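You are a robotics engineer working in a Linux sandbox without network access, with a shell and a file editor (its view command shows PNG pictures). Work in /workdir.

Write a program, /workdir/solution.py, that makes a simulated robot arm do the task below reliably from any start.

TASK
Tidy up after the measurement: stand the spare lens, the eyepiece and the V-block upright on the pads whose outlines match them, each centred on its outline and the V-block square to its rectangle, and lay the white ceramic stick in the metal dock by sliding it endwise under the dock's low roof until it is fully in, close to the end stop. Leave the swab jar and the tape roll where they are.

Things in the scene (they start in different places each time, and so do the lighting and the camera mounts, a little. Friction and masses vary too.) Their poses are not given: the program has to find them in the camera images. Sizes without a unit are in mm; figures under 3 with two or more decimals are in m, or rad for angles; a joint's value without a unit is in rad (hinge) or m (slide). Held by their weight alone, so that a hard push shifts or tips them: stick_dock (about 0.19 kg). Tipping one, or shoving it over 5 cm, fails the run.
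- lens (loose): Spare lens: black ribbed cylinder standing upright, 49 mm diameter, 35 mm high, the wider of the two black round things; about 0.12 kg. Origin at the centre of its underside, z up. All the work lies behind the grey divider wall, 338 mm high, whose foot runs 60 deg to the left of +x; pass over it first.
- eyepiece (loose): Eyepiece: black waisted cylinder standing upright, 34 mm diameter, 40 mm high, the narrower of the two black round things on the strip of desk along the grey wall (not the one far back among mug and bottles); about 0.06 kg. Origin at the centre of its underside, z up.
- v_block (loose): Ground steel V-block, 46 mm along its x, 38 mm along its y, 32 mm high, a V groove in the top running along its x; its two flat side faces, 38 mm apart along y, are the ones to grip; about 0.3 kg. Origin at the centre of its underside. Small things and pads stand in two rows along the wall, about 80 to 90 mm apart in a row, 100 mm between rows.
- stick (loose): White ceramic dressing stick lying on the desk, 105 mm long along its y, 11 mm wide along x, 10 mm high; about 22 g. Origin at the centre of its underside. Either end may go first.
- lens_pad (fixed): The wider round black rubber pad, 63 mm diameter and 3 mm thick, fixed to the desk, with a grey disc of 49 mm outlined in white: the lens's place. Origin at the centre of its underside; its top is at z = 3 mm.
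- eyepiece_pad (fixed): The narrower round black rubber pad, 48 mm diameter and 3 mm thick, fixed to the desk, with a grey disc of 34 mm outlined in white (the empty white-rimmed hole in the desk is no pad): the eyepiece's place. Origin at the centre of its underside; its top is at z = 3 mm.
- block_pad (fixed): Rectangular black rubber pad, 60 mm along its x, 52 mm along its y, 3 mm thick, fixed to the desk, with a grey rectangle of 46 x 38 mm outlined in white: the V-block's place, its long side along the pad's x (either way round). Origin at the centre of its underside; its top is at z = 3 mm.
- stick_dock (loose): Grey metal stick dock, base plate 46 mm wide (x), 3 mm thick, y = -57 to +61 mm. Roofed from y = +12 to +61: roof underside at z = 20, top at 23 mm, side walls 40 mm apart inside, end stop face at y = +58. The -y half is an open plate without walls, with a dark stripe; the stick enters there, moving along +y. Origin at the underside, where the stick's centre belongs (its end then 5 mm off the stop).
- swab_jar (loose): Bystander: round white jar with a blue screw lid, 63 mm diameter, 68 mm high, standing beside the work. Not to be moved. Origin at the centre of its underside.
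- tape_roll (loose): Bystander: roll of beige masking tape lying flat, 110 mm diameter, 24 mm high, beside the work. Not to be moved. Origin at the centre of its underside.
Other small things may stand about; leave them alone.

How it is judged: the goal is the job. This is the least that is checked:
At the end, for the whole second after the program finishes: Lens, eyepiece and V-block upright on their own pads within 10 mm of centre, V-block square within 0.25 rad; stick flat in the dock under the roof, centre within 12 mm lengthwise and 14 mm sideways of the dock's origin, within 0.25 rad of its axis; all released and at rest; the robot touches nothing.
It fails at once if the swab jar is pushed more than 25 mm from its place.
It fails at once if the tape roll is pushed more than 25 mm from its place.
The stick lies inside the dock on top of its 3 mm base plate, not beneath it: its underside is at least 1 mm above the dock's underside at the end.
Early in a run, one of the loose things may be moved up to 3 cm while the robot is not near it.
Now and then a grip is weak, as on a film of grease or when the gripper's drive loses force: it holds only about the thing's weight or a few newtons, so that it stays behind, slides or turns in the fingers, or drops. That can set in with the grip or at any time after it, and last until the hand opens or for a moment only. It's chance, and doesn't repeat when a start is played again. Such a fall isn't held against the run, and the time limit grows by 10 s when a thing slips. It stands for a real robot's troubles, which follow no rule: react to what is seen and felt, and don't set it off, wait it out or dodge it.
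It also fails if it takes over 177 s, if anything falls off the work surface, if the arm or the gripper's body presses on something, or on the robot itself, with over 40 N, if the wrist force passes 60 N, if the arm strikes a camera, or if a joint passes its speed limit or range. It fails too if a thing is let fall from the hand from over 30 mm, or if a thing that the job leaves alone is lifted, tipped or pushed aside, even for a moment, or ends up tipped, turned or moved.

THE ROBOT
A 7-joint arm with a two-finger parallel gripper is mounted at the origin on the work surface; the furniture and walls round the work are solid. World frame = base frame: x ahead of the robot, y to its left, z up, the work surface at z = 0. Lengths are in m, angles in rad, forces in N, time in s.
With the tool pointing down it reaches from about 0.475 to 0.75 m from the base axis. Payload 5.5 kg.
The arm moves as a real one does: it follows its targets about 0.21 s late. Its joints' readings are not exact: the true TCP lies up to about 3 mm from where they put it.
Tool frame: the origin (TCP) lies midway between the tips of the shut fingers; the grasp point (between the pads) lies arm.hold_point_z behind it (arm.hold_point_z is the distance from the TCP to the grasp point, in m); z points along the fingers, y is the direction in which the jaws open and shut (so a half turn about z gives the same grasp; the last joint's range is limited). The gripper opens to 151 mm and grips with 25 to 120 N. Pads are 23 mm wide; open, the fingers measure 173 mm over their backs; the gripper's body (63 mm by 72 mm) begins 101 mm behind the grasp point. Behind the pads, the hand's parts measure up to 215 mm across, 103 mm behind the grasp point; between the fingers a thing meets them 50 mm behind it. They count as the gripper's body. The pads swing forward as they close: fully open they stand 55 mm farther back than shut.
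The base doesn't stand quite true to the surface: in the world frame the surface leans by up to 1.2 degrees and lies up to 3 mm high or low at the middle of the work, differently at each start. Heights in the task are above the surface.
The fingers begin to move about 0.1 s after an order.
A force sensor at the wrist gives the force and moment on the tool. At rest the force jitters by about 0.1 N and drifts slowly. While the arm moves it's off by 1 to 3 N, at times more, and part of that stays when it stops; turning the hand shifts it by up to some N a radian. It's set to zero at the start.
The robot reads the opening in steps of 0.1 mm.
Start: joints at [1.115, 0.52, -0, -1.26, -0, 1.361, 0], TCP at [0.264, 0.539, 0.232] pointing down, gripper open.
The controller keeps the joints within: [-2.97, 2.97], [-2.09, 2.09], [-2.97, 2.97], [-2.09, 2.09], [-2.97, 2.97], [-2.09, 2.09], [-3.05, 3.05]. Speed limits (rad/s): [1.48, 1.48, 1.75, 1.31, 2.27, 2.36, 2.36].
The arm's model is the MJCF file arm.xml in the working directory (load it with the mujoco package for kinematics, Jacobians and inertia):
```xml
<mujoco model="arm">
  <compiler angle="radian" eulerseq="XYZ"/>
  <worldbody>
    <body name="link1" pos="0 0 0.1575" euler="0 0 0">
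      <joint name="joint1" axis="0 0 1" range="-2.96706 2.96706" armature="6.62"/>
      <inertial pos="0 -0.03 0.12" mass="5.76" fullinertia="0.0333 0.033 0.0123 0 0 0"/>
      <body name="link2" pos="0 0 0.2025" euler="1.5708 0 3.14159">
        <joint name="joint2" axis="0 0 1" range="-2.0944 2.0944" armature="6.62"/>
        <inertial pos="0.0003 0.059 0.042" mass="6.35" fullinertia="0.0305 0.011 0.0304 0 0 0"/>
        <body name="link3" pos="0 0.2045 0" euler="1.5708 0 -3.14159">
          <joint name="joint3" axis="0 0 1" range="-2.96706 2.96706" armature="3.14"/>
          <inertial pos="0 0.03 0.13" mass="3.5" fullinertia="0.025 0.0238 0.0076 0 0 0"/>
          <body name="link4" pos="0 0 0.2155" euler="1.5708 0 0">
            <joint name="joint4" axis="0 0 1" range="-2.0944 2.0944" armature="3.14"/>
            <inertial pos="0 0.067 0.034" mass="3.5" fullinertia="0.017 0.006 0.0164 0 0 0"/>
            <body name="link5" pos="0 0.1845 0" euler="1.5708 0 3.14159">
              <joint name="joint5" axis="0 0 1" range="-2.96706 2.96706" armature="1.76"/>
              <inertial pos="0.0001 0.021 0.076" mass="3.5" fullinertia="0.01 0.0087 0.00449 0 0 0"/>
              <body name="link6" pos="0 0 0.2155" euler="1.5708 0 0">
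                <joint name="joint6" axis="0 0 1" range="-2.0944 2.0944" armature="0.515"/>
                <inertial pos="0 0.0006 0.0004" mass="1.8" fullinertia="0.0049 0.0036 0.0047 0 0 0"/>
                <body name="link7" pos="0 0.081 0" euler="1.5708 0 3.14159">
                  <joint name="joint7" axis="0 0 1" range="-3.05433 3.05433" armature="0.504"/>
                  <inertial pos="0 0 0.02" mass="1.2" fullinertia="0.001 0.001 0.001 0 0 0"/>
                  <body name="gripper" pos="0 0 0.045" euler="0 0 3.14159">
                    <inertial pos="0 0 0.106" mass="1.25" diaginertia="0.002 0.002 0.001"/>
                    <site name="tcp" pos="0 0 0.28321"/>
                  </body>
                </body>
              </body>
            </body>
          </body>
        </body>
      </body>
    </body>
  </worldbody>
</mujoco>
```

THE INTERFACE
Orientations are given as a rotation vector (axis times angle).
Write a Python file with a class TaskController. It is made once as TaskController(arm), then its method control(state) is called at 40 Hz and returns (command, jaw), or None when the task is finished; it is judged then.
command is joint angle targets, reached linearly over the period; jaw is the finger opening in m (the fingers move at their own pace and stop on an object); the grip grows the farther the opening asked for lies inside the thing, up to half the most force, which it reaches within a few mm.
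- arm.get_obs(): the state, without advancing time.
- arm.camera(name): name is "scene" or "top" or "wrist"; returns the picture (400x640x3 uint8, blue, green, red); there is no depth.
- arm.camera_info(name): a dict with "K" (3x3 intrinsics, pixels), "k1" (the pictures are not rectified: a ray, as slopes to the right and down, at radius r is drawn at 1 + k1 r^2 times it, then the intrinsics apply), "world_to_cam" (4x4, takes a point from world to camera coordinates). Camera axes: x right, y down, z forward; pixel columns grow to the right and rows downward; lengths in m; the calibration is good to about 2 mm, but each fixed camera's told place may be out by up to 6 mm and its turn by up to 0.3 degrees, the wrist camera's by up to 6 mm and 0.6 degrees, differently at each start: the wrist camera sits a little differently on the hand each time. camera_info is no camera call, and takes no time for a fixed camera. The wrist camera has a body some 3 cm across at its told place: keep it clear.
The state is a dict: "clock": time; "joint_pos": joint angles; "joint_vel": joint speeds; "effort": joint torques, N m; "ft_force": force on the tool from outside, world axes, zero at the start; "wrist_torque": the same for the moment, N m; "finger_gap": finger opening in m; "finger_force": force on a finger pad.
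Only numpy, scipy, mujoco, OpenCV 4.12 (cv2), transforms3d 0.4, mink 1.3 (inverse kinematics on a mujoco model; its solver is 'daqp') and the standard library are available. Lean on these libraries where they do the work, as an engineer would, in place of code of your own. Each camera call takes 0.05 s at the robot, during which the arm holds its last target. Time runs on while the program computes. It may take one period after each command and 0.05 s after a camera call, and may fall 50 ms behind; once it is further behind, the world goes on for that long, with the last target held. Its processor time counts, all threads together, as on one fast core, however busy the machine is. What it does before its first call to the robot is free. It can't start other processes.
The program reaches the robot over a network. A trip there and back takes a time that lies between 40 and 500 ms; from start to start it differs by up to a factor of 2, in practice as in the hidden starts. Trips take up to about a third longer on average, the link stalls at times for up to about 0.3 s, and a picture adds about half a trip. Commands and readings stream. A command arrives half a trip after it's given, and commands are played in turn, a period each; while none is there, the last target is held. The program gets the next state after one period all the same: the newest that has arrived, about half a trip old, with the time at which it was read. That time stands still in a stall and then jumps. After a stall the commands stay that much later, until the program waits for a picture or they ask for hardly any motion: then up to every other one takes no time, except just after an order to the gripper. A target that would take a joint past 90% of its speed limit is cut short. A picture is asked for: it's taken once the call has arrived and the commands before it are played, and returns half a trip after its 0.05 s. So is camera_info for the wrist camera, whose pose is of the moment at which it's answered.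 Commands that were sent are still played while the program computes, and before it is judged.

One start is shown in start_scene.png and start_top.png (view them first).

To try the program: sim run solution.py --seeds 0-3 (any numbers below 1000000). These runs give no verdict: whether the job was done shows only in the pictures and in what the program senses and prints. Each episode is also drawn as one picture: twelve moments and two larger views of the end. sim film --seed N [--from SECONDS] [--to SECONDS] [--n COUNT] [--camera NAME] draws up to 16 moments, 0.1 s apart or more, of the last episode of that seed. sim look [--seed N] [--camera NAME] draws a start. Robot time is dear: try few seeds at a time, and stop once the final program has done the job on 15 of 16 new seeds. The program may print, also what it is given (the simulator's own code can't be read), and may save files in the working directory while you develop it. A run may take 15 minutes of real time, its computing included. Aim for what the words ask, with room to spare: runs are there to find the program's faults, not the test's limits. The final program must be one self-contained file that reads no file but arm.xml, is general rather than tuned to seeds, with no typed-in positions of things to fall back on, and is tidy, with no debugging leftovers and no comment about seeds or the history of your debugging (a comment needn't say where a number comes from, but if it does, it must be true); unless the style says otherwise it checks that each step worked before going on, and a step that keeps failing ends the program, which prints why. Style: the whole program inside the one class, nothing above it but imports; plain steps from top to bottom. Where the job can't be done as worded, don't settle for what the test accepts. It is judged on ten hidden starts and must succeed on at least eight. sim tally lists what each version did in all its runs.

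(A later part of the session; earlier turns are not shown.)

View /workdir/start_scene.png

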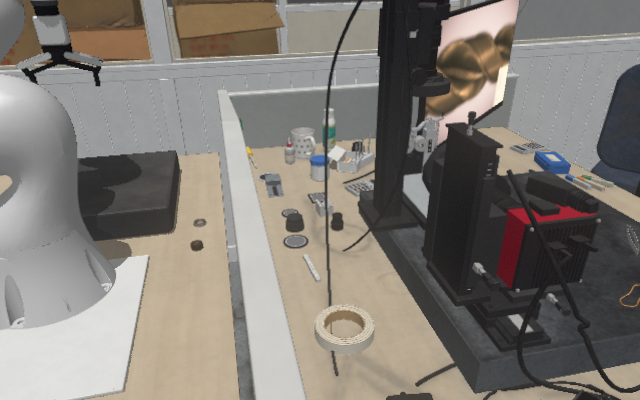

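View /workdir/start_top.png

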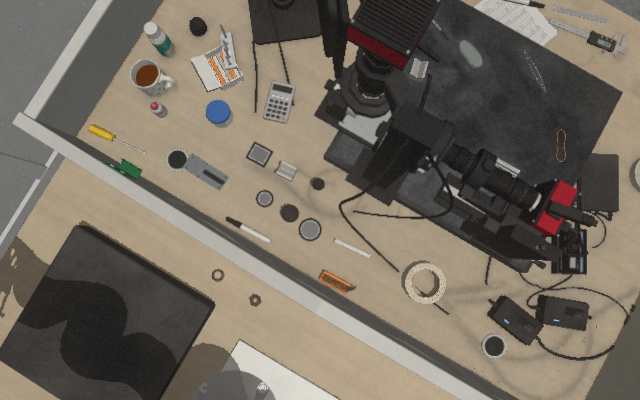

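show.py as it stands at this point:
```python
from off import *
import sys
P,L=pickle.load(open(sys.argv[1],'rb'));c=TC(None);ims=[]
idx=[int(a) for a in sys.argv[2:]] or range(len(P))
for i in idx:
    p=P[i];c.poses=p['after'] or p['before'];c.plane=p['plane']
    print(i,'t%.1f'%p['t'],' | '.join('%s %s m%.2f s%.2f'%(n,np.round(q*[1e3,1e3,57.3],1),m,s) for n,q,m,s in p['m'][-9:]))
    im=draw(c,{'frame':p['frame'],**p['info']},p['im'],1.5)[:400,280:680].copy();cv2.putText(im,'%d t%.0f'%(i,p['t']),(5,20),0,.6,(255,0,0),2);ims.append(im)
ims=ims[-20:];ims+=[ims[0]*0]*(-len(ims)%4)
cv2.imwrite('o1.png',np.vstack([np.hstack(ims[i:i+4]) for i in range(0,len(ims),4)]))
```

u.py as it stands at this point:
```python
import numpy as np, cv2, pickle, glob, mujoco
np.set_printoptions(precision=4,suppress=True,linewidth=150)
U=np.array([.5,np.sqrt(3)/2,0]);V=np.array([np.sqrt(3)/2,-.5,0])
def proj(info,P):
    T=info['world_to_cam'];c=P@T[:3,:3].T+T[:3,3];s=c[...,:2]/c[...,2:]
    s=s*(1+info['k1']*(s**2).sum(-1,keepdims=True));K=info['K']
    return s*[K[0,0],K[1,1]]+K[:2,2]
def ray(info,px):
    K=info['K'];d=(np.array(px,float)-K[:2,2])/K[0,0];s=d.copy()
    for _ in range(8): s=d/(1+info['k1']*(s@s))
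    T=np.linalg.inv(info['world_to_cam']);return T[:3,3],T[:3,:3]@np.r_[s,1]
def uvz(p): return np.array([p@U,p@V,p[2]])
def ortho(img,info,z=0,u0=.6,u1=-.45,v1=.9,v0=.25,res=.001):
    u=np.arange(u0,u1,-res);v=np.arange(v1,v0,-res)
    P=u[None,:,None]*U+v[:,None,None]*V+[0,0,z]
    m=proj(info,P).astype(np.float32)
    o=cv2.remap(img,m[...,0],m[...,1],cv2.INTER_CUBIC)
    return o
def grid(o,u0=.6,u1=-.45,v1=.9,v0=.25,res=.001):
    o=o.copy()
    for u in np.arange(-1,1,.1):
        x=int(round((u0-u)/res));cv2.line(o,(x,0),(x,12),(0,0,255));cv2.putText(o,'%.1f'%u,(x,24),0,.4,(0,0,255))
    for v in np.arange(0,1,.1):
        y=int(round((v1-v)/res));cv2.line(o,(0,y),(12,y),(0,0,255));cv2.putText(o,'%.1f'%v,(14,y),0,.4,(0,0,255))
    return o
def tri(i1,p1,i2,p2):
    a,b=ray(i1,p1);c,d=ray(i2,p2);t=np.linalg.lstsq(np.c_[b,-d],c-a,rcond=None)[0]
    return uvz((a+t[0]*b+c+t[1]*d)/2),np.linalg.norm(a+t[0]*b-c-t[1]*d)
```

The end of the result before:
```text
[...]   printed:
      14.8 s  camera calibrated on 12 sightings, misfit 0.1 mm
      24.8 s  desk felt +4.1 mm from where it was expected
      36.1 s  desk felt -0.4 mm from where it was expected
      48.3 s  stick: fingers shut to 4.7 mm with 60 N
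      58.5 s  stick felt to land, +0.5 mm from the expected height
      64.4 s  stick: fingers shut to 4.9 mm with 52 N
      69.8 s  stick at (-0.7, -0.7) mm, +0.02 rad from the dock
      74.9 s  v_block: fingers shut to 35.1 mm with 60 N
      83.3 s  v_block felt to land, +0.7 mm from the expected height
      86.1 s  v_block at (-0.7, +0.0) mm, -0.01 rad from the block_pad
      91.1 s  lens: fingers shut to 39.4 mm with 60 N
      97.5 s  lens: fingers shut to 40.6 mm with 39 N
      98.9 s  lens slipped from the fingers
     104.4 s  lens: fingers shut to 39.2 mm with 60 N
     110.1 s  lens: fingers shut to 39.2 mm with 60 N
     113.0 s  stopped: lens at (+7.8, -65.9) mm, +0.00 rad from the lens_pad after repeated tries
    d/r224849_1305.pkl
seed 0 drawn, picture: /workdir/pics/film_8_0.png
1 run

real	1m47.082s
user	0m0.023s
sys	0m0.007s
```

```bash
cd /workdir; python show.py d/r224849_1305.pkl; cat > lg.py <<'E'
from u import *
import sys
P,L=pickle.load(open(sys.argv[1],'rb'));a,b=map(float,sys.argv[2:4]);k=int(sys.argv[4])
M=L[(L[:,0]>a)&(L[:,0]<b)][::k]*[1,1e3,1e3,1e3,57.3,1e3,1e3,1e3,1,1,1,1e3,1,1e3]
np.set_printoptions(precision=1,threshold=100000);print('t cx cy cz yaw x y z fx fy fz gap ff jaw');print(M)
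E
python lg.py d/r224849_1305.pkl 47 50 4;python lg.py d/r224849_1305.pkl 57 59.5 3; python lg.py d/r224849_1305.pkl 96.5 100 3
```

View /workdir/o1.png

View /workdir/pics/film_8_0.png

```text
0 t0.0 block_pad [639.8 220.8 -86.8] m0.72 s1.00 | eyepiece_pad [642.4 119.7   0. ] m0.67 s1.00 | hole [512.5 496.9   0. ] m0.78 s1.00 | dock [534.7 405.6  -0.1] m0.88 s1.00 | jar [660.  454.6   0. ] m0.87 s1.00 | lens [538.  154.5   0. ] m0.80 s1.00 | eyepiece [542.   67.8   0. ] m0.74 s1.00 | v_block [637.3 308.8  76.7] m0.83 s1.00 | stick [538.5 -53.4   2.7] m0.69 s1.00
1 t6.9 
2 t9.2 
3 t12.0 
4 t14.8 lens_pad [525.8 221.7   0. ] m0.86 s1.00 | block_pad [635.5 219.2 -86.4] m0.85 s1.00 | eyepiece_pad [638.4 118.6   0. ] m0.86 s1.00 | lens_pad [525.6 221.6   0. ] m0.85 s1.00 | block_pad [635.5 219.  -86.5] m0.86 s1.00 | eyepiece_pad [638.6 118.7   0. ] m0.86 s1.00 | lens_pad [525.9 221.5   0. ] m0.86 s1.00 | block_pad [635.5 219.1 -86.7] m0.85 s1.00 | eyepiece_pad [638.4 118.6   0. ] m0.84 s1.00
5 t17.6 dock [529.7 402.3   0.4] m0.93 s1.00
6 t29.9 stick [536.5 -55.1   3.3] m0.80 s1.00
7 t39.3 dock [528.6 401.9   0.5] m0.92 s0.35 | lens [534.5 155.5   0. ] m0.89 s1.00 | eyepiece [539.6  81.7   0. ] m0.87 s1.00 | v_block [631.1 306.6  76.1] m0.92 s1.00
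8 t41.6 dock [529.7 402.2   0.4] m0.93 s1.00
9 t45.3 stick [536.5 -55.3   3.3] m0.80 s1.00
10 t61.4 dock [529.7 401.6   0.4] m0.95 s0.90 | v_block [632.  306.9  75.9] m0.91 s0.97 | stick [529.1 354.7   1.3] m0.86 s1.00
11 t69.8 dock [529.7 402.1   0.4] m0.90 s1.00 | stick [529.  401.4   1.3] m0.87 s1.00
12 t72.0 dock [529.7 401.6   0.3] m0.94 s0.41 | v_block [632.4 306.8  76.1] m0.91 s1.00 | stick [529.  402.3   0.1] m0.89 s0.47
13 t86.1 lens [535.8 155.1   0. ] m0.91 s0.48 | v_block [635.4 219.7 -87. ] m0.66 s1.00
14 t88.2 lens [534.7 155.3   0. ] m0.92 s1.00 | eyepiece [540.6  81.8   0. ] m0.92 s1.00 | v_block [634.7 218.5 -86.6] m0.80 s1.00
15 t94.2 lens [534.7 155.5   0. ] m0.93 s1.00 | eyepiece [540.7  81.8   0. ] m0.92 s1.00 | v_block [634.7 218.5 -86.8] m0.82 s1.00
16 t101.7 lens [533.7 155.5   0. ] m0.92 s1.00 | eyepiece [540.7  81.7   0. ] m0.92 s1.00 | v_block [634.7 219.2 -86.9] m0.79 s1.00
17 t107.2 lens [533.7 155.4   0. ] m0.92 s1.00 | eyepiece [540.7  81.8   0. ] m0.92 s1.00 | v_block [634.7 218.5 -86.6] m0.81 s1.00
18 t113.0 lens [533.8 155.6   0. ] m0.92 s1.00 | eyepiece [540.7  81.8   0. ] m0.92 s1.00 | v_block [634.7 218.5 -86.6] m0.81 s1.00
t cx cy cz yaw x y z fx fy fz gap ff jaw
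[[ 47.  536.5 -55.3   5.8  93.3 536.8 -55.4  28.2  -0.2  -0.   -0.4  31.    0.   31. ]
 [ 47.1 536.5 -55.3   5.8  93.3 536.6 -55.4  18.   -0.2   0.2  -0.4  31.    0.   31. ]
 [ 47.2 536.5 -55.3   5.8  93.3 536.5 -55.3  11.8   0.4   0.2  -1.3  31.    0.   31. ]
 [ 47.3 536.5 -55.3   5.8  93.3 536.4 -55.3   8.2   0.2   0.2  -0.   31.    0.   31. ]
 [ 47.4 536.5 -55.3   5.8  93.3 536.5 -55.3   6.7   0.1   0.2   0.1  31.    0.   31. ]
 [ 47.5 536.5 -55.3   5.8  93.3 536.5 -55.3   6.2   0.   -0.1  -0.   31.    0.   31. ]
 [ 47.6 536.5 -55.3   5.8  93.3 536.5 -55.3   6.   -0.1   0.1   0.   31.    0.    0. ]
 [ 47.7 536.5 -55.3   5.8  93.3 536.5 -55.3   5.9  -0.1   0.1   0.1  31.    0.    0. ]
 [ 47.8 536.5 -55.3   5.8  93.3 536.5 -55.3   5.8  -0.1   0.1   0.1  31.    0.    0. ]
 [ 47.9 536.5 -55.3   5.8  93.3 536.5 -55.3   5.8   0.1   0.1   0.2  28.4   0.    0. ]
 [ 48.  536.5 -55.3   5.8  93.3 536.5 -55.3   5.8   0.1   0.    0.   12.8   0.    0. ]
 [ 48.1 536.5 -55.3   5.8  93.3 536.7 -55.3   6.5  -4.4   3.2  27.2   4.7  60.3   0. ]
 [ 48.2 536.5 -55.3   5.8  93.3 536.7 -55.4   6.5  -4.4   3.2  27.2   4.7  60.3   0. ]
 [ 48.3 536.5 -55.3   6.1  93.3 536.7 -55.3   6.5  -4.3   3.3  27.2   4.7  60.3   0. ]
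 [ 48.4 536.5 -55.3  11.9  93.3 536.7 -55.3   6.5  -4.5   3.4  27.3   4.7  60.3   0. ]
 [ 48.5 536.5 -55.3  23.8  93.3 536.7 -55.4   6.5  -4.4   3.3  27.3   4.7  60.3   0. ]
 [ 48.6 536.5 -55.3  37.9  93.3 536.7 -55.3   6.5  -4.4   3.2  27.1   4.7  60.3   0. ]
 [ 48.7 536.5 -55.3  49.7  93.3 536.6 -55.3   6.7   0.4  -0.3  -1.1   4.6  58.5   0. ]
 [ 48.8 536.5 -55.3  55.6  93.3 536.4 -55.3  10.   -0.2   0.   -1.4   4.6  58.5   0. ]
 [ 48.9 536.5 -55.   55.8  93.3 536.4 -55.3  15.4   0.2  -0.4  -1.4   4.6  58.5   0. ]
 [ 49.  536.5 -53.5  55.8  93.3 536.6 -55.3  28.7   1.   -0.6   0.3   4.6  58.5   0. ]
 [ 49.1 536.4 -50.7  55.9  93.3 536.7 -55.4  40.9  -0.5   0.9   0.9   4.6  58.5   0. ]
 [ 49.2 536.4 -46.7  55.9  93.3 536.8 -55.4  46.6  -0.1   0.9   1.2   4.6  58.5   0. ]
 [ 49.3 536.3 -41.6  56.   93.2 536.7 -54.9  52.6   0.2   0.5   0.7   4.6  58.5   0. ]
 [ 49.4 536.2 -35.3  56.   93.2 536.6 -53.9  54.4  -0.1  -0.2   0.1   4.6  58.5   0. ]
 [ 49.5 536.1 -27.9  56.1  93.1 536.5 -51.7  55.3  -0.3  -0.2   0.1   4.6  58.5   0. ]
 [ 49.6 535.9 -19.4  56.2  93.1 536.4 -49.3  55.6  -0.2   0.3   0.    4.6  58.5   0. ]
 [ 49.7 535.8  -9.9  56.3  93.  536.4 -44.8  55.8  -0.2  -0.4   0.4   4.6  58.5   0. ]
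 [ 49.8 535.6   0.6  56.4  92.9 536.3 -39.5  55.9  -0.1  -0.1  -0.    4.6  58.5   0. ]
 [ 49.9 535.4  11.9  56.6  92.8 536.2 -33.   56.    0.1   0.6  -0.2   4.6  58.5   0. ]]
t cx cy cz yaw x y z fx fy fz gap ff jaw
[[ 57.  530.  354.7  15.5  90.4 530.  354.7  16.3   0.2   0.2   0.1   4.6  58.5   0. ]
 [ 57.1 530.  354.7  15.4  90.4 530.  354.7  16.2   0.1   0.2  -0.1   4.6  58.5   0. ]
 [ 57.2 530.  354.7  15.3  90.4 530.  354.7  16.    0.2   0.2   0.    4.6  58.5   0. ]
 [ 57.2 530.  354.7  15.1  90.4 530.  354.7  15.9   0.2   0.1  -0.    4.6  58.5   0. ]
 [ 57.3 530.  354.7  15.   90.4 530.  354.7  15.8   0.2   0.1   0.1   4.6  58.5   0. ]
 [ 57.4 530.  354.7  14.9  90.4 530.  354.7  15.7   0.2   0.2   0.    4.6  58.5   0. ]
 [ 57.5 530.  354.7  14.7  90.4 530.  354.7  15.5   0.3   0.2   0.1   4.6  58.5   0. ]
 [ 57.6 530.  354.7  14.6  90.4 530.  354.7  15.4   0.3   0.2   0.1   4.6  58.5   0. ]
 [ 57.6 530.  354.7  14.5  90.4 530.  354.7  15.3   0.2   0.2  -0.1   4.6  58.5   0. ]
 [ 57.7 530.  354.7  14.3  90.4 530.  354.7  15.1   0.2   0.2  -0.1   4.6  58.5   0. ]
 [ 57.8 530.  354.7  14.2  90.4 530.  354.7  15.    0.2   0.1   0.    4.6  58.5   0. ]
 [ 57.8 530.  354.7  14.1  90.4 530.  354.7  14.9   0.3   0.1   0.1   4.6  58.5   0. ]
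 [ 57.9 530.  354.7  14.   90.4 530.  354.7  14.8   0.3   0.2   0.    4.6  58.5   0. ]
 [ 58.  530.  354.7  13.8  90.4 530.  354.7  14.6   0.4   0.3   0.    4.6  58.5   0. ]
 [ 58.1 530.  354.7  13.7  90.4 530.  354.7  14.5   0.4   0.2   0.    4.6  58.5   0. ]
 [ 58.1 530.  354.7  13.6  90.4 530.  354.7  14.4   0.2   0.3   0.1   4.6  58.5   0. ]
 [ 58.2 530.  354.7  13.5  90.4 530.  354.7  14.2   0.2   0.2   0.1   4.6  58.5   0. ]
 [ 58.3 530.  354.7  13.3  90.4 530.  354.7  14.1   0.2   0.2   0.2   4.6  58.5   0. ]
 [ 58.4 530.  354.7  13.2  90.4 530.  354.7  14.    0.2   0.3   0.6   4.6  58.5   0. ]
 [ 58.5 530.  354.7  13.9  90.4 530.  354.7  13.9  -0.8   0.1   4.6   4.6  58.8  31. ]
 [ 58.5 530.  354.7  13.9  90.4 530.  354.7  13.9  -1.6   0.    7.4   4.6  59.1  31. ]
 [ 58.6 530.  354.7  13.9  90.4 530.  354.7  13.9  -2.1   0.1  10.1   4.6  59.3  31. ]
 [ 58.7 530.  354.7  13.9  90.4 530.  354.7  13.8  -3.   -0.1  13.2   4.6  59.5  31. ]
 [ 58.8 530.  354.7  13.9  90.4 530.  354.7  13.8  -2.4  -0.3  11.6   4.6  59.4  31. ]
 [ 58.8 530.  354.7  13.9  90.4 530.1 354.8  13.8   0.6   0.4  -0.1   9.7  12.3  31. ]
 [ 58.9 530.  354.7  13.9  90.4 530.  354.7  13.8   0.4   0.4   0.1  21.5   0.   31. ]
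 [ 59.  530.  354.7  14.9  90.4 530.  354.7  13.8   0.2   0.4   0.2  30.2   0.   31. ]
 [ 59.  530.  354.7  19.8  90.4 530.  354.7  13.9   0.2   0.5   0.2  31.    0.   31. ]
 [ 59.1 530.  354.7  28.3  90.4 530.  354.7  13.9   0.3   0.3   0.2  31.    0.   31. ]
 [ 59.2 530.  354.7  39.3  90.4 530.  354.7  13.9   0.3   0.4   0.2  31.    0.   31. ]
 [ 59.3 530.  354.7  51.5  90.4 530.  354.7  13.9   0.3   0.4   0.1  31.    0.   31. ]
 [ 59.4 530.  354.7  63.5  90.4 530.  354.7  14.4   0.2   0.4  -0.5  31.    0.   31. ]
 [ 59.4 530.  354.7  73.9  90.4 529.9 354.7  16.5   0.3  -0.   -1.2  31.    0.   31. ]]
t cx cy cz yaw x y z fx fy fz gap ff jaw
[[ 96.5 534.7 155.5  22.4  90.  534.7 155.5  22.4   0.2   0.1   0.2  67.    0.   31. ]
 [ 96.6 534.7 155.5  22.4  90.  534.7 155.5  22.4   0.2   0.1   0.2  67.    0.   31. ]
 [ 96.7 534.7 155.5  22.4  90.  534.7 155.5  22.4   0.2   0.1  -0.   61.9   0.   31. ]
 [ 96.8 534.7 155.5  22.4  90.  534.7 155.5  22.4   0.2   0.1   0.   51.4   0.   31. ]
 [ 96.8 534.7 155.5  22.4  90.  534.8 155.5  22.4  -3.6   0.8  32.6  41.3  32.4  31. ]
 [ 96.9 534.7 155.5  22.4  90.  534.9 155.5  23.   -4.2   1.1  24.1  39.4  59.6  31. ]
 [ 97.  534.7 155.5  22.4  90.  534.9 155.5  23.   -4.2   1.1  24.   39.4  59.6  31. ]
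 [ 97.1 534.7 155.5  22.4  90.  535.  155.6  22.9  -1.6   1.1  17.5  39.2  61.1  31. ]
 [ 97.1 534.7 155.5  22.4  90.  535.  155.6  22.9  -0.6   1.   12.4  39.4  57.6  31. ]
 [ 97.2 534.7 155.5  22.4  90.  535.  155.6  22.7  -0.1   0.6  11.7  40.5  40.3  31. ]
 [ 97.3 534.7 155.5  22.4  90.  535.  155.6  22.7  -0.1   0.5  11.8  40.6  39.2  31. ]
 [ 97.4 534.7 155.5  22.4  90.  535.  155.6  22.7  -0.1   0.5  11.7  40.6  39.2  31. ]
 [ 97.4 534.7 155.5  22.4  90.  535.  155.6  22.7  -0.1   0.6  11.7  40.6  39.2  31. ]
 [ 97.5 534.7 155.5  24.5  90.  535.  155.6  22.7  -0.1   0.6  11.7  40.6  39.2  31. ]
 [ 97.6 534.7 155.5  30.   90.  535.1 155.6  22.7  -0.1   0.5  11.6  40.6  39.2  31. ]
 [ 97.7 534.7 155.5  36.8  90.  535.  155.6  22.7  -0.    0.6  11.7  40.6  39.2  31. ]
 [ 97.7 534.7 155.5  42.3  90.  535.  155.6  22.7   0.    0.5  11.5  40.6  39.1  31. ]
 [ 97.8 534.7 155.5  44.4  90.  535.  155.6  23.    0.7   0.    5.6  40.6  37.3  31. ]
 [ 97.9 534.5 157.5  44.4  90.  534.9 155.5  24.3   0.9  -0.1   3.7  40.5  32.   31. ]
 [ 98.  533.7 163.2  44.4  90.  534.8 155.5  27.4   1.   -0.    2.3  40.5  20.9  31. ]
 [ 98.  532.5 172.   44.6  90.  534.8 155.5  31.8   0.4   0.4   4.6  38.5  33.5  31. ]
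 [ 98.1 531.6 179.   44.6  90.  534.9 155.6  36.8  -0.3   2.2   7.5  35.7  39.4  31. ]
 [ 98.2 531.6 179.   44.6  90.  535.2 155.7  40.    0.3  -0.   -0.1  31.    0.   31. ]
 [ 98.2 531.6 179.   44.6  90.  534.8 156.2  41.7   0.3  -0.4   0.3  31.    0.   31. ]
 [ 98.3 531.6 179.   44.6  90.  534.4 159.   43.1   0.2  -0.6   0.6  31.    0.   31. ]
 [ 98.4 531.6 179.   44.6  90.  533.7 164.1  43.8  -0.   -0.8   0.2  31.    0.   31. ]
 [ 98.5 531.6 179.   44.6  90.  532.8 170.7  44.2   0.4   0.9   0.3  31.    0.   31. ]
 [ 98.6 531.6 179.   44.6  90.  532.3 174.2  44.4   0.9   1.6   0.2  31.    0.   31. ]
 [ 98.6 531.6 179.   44.6  90.  532.  176.1  44.5   0.9   0.7   0.3  31.    0.   31. ]
 [ 98.7 531.6 179.   44.6  90.  531.8 177.8  44.6   0.4   0.3   0.2  31.    0.   31. ]
 [ 98.8 531.6 179.   44.6  90.  531.7 178.4  44.6   0.4   0.3   0.3  31.    0.   31. ]
 [ 98.9 531.6 179.   44.6  90.  531.7 178.7  44.6   0.4   0.1   0.3  31.    0.   31. ]
 [ 98.9 531.6 179.   44.6  90.  531.6 178.9  44.6   0.3   0.2   0.2  31.    0.   67. ]
 [ 99.  531.6 179.   44.6  90.  531.6 178.9  44.6   0.4   0.2   0.3  31.    0.   67. ]
 [ 99.1 531.6 179.   44.6  90.  531.6 179.   44.6   0.3   0.1   0.3  31.    0.   67. ]
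 [ 99.1 531.6 179.   44.6  90.  531.6 179.   44.6   0.3   0.1   0.3  31.    0.   67. ]
 [ 99.2 531.6 179.   44.6  90.  531.6 179.   44.6   0.3   0.2   0.3  32.5   0.   67. ]
 [ 99.3 531.6 179.   44.6  90.  531.6 179.   44.6   0.2   0.1   0.3  45.3   0.   67. ]
 [ 99.4 531.6 179.   44.6  90.  531.6 179.   44.6   0.4   0.1   0.4  57.3   0.   67. ]
 [ 99.5 531.6 179.   44.9  90.  531.6 179.   44.6   0.3   0.1   0.3  66.7   0.   67. ]
 [ 99.5 531.6 179.   48.5  90.  531.6 179.   44.6   0.3   0.2   0.2  67.    0.   67. ]
 [ 99.6 531.6 179.   55.7  90.  531.6 179.   44.6   0.3   0.    0.3  67.    0.   67. ]
 [ 99.7 531.6 179.   64.8  90.  531.6 179.   44.6   0.3   0.2   0.3  67.    0.   67. ]
 [ 99.8 531.6 179.   74.   90.  531.6 179.   44.6   0.4   0.1   0.1  67.    0.   67. ]
 [ 99.8 531.6 179.   81.1  90.  531.6 179.   45.    0.5   0.1  -0.5  67.    0.   67. ]
 [ 99.9 531.6 179.   84.8  90.  531.5 179.   46.9   0.4   0.1  -1.   67.    0.   67. ]
 [100.  531.6 178.1  85.   90.  531.5 179.   51.7   0.6   0.4  -0.7  67.    0.   67. ]]
```

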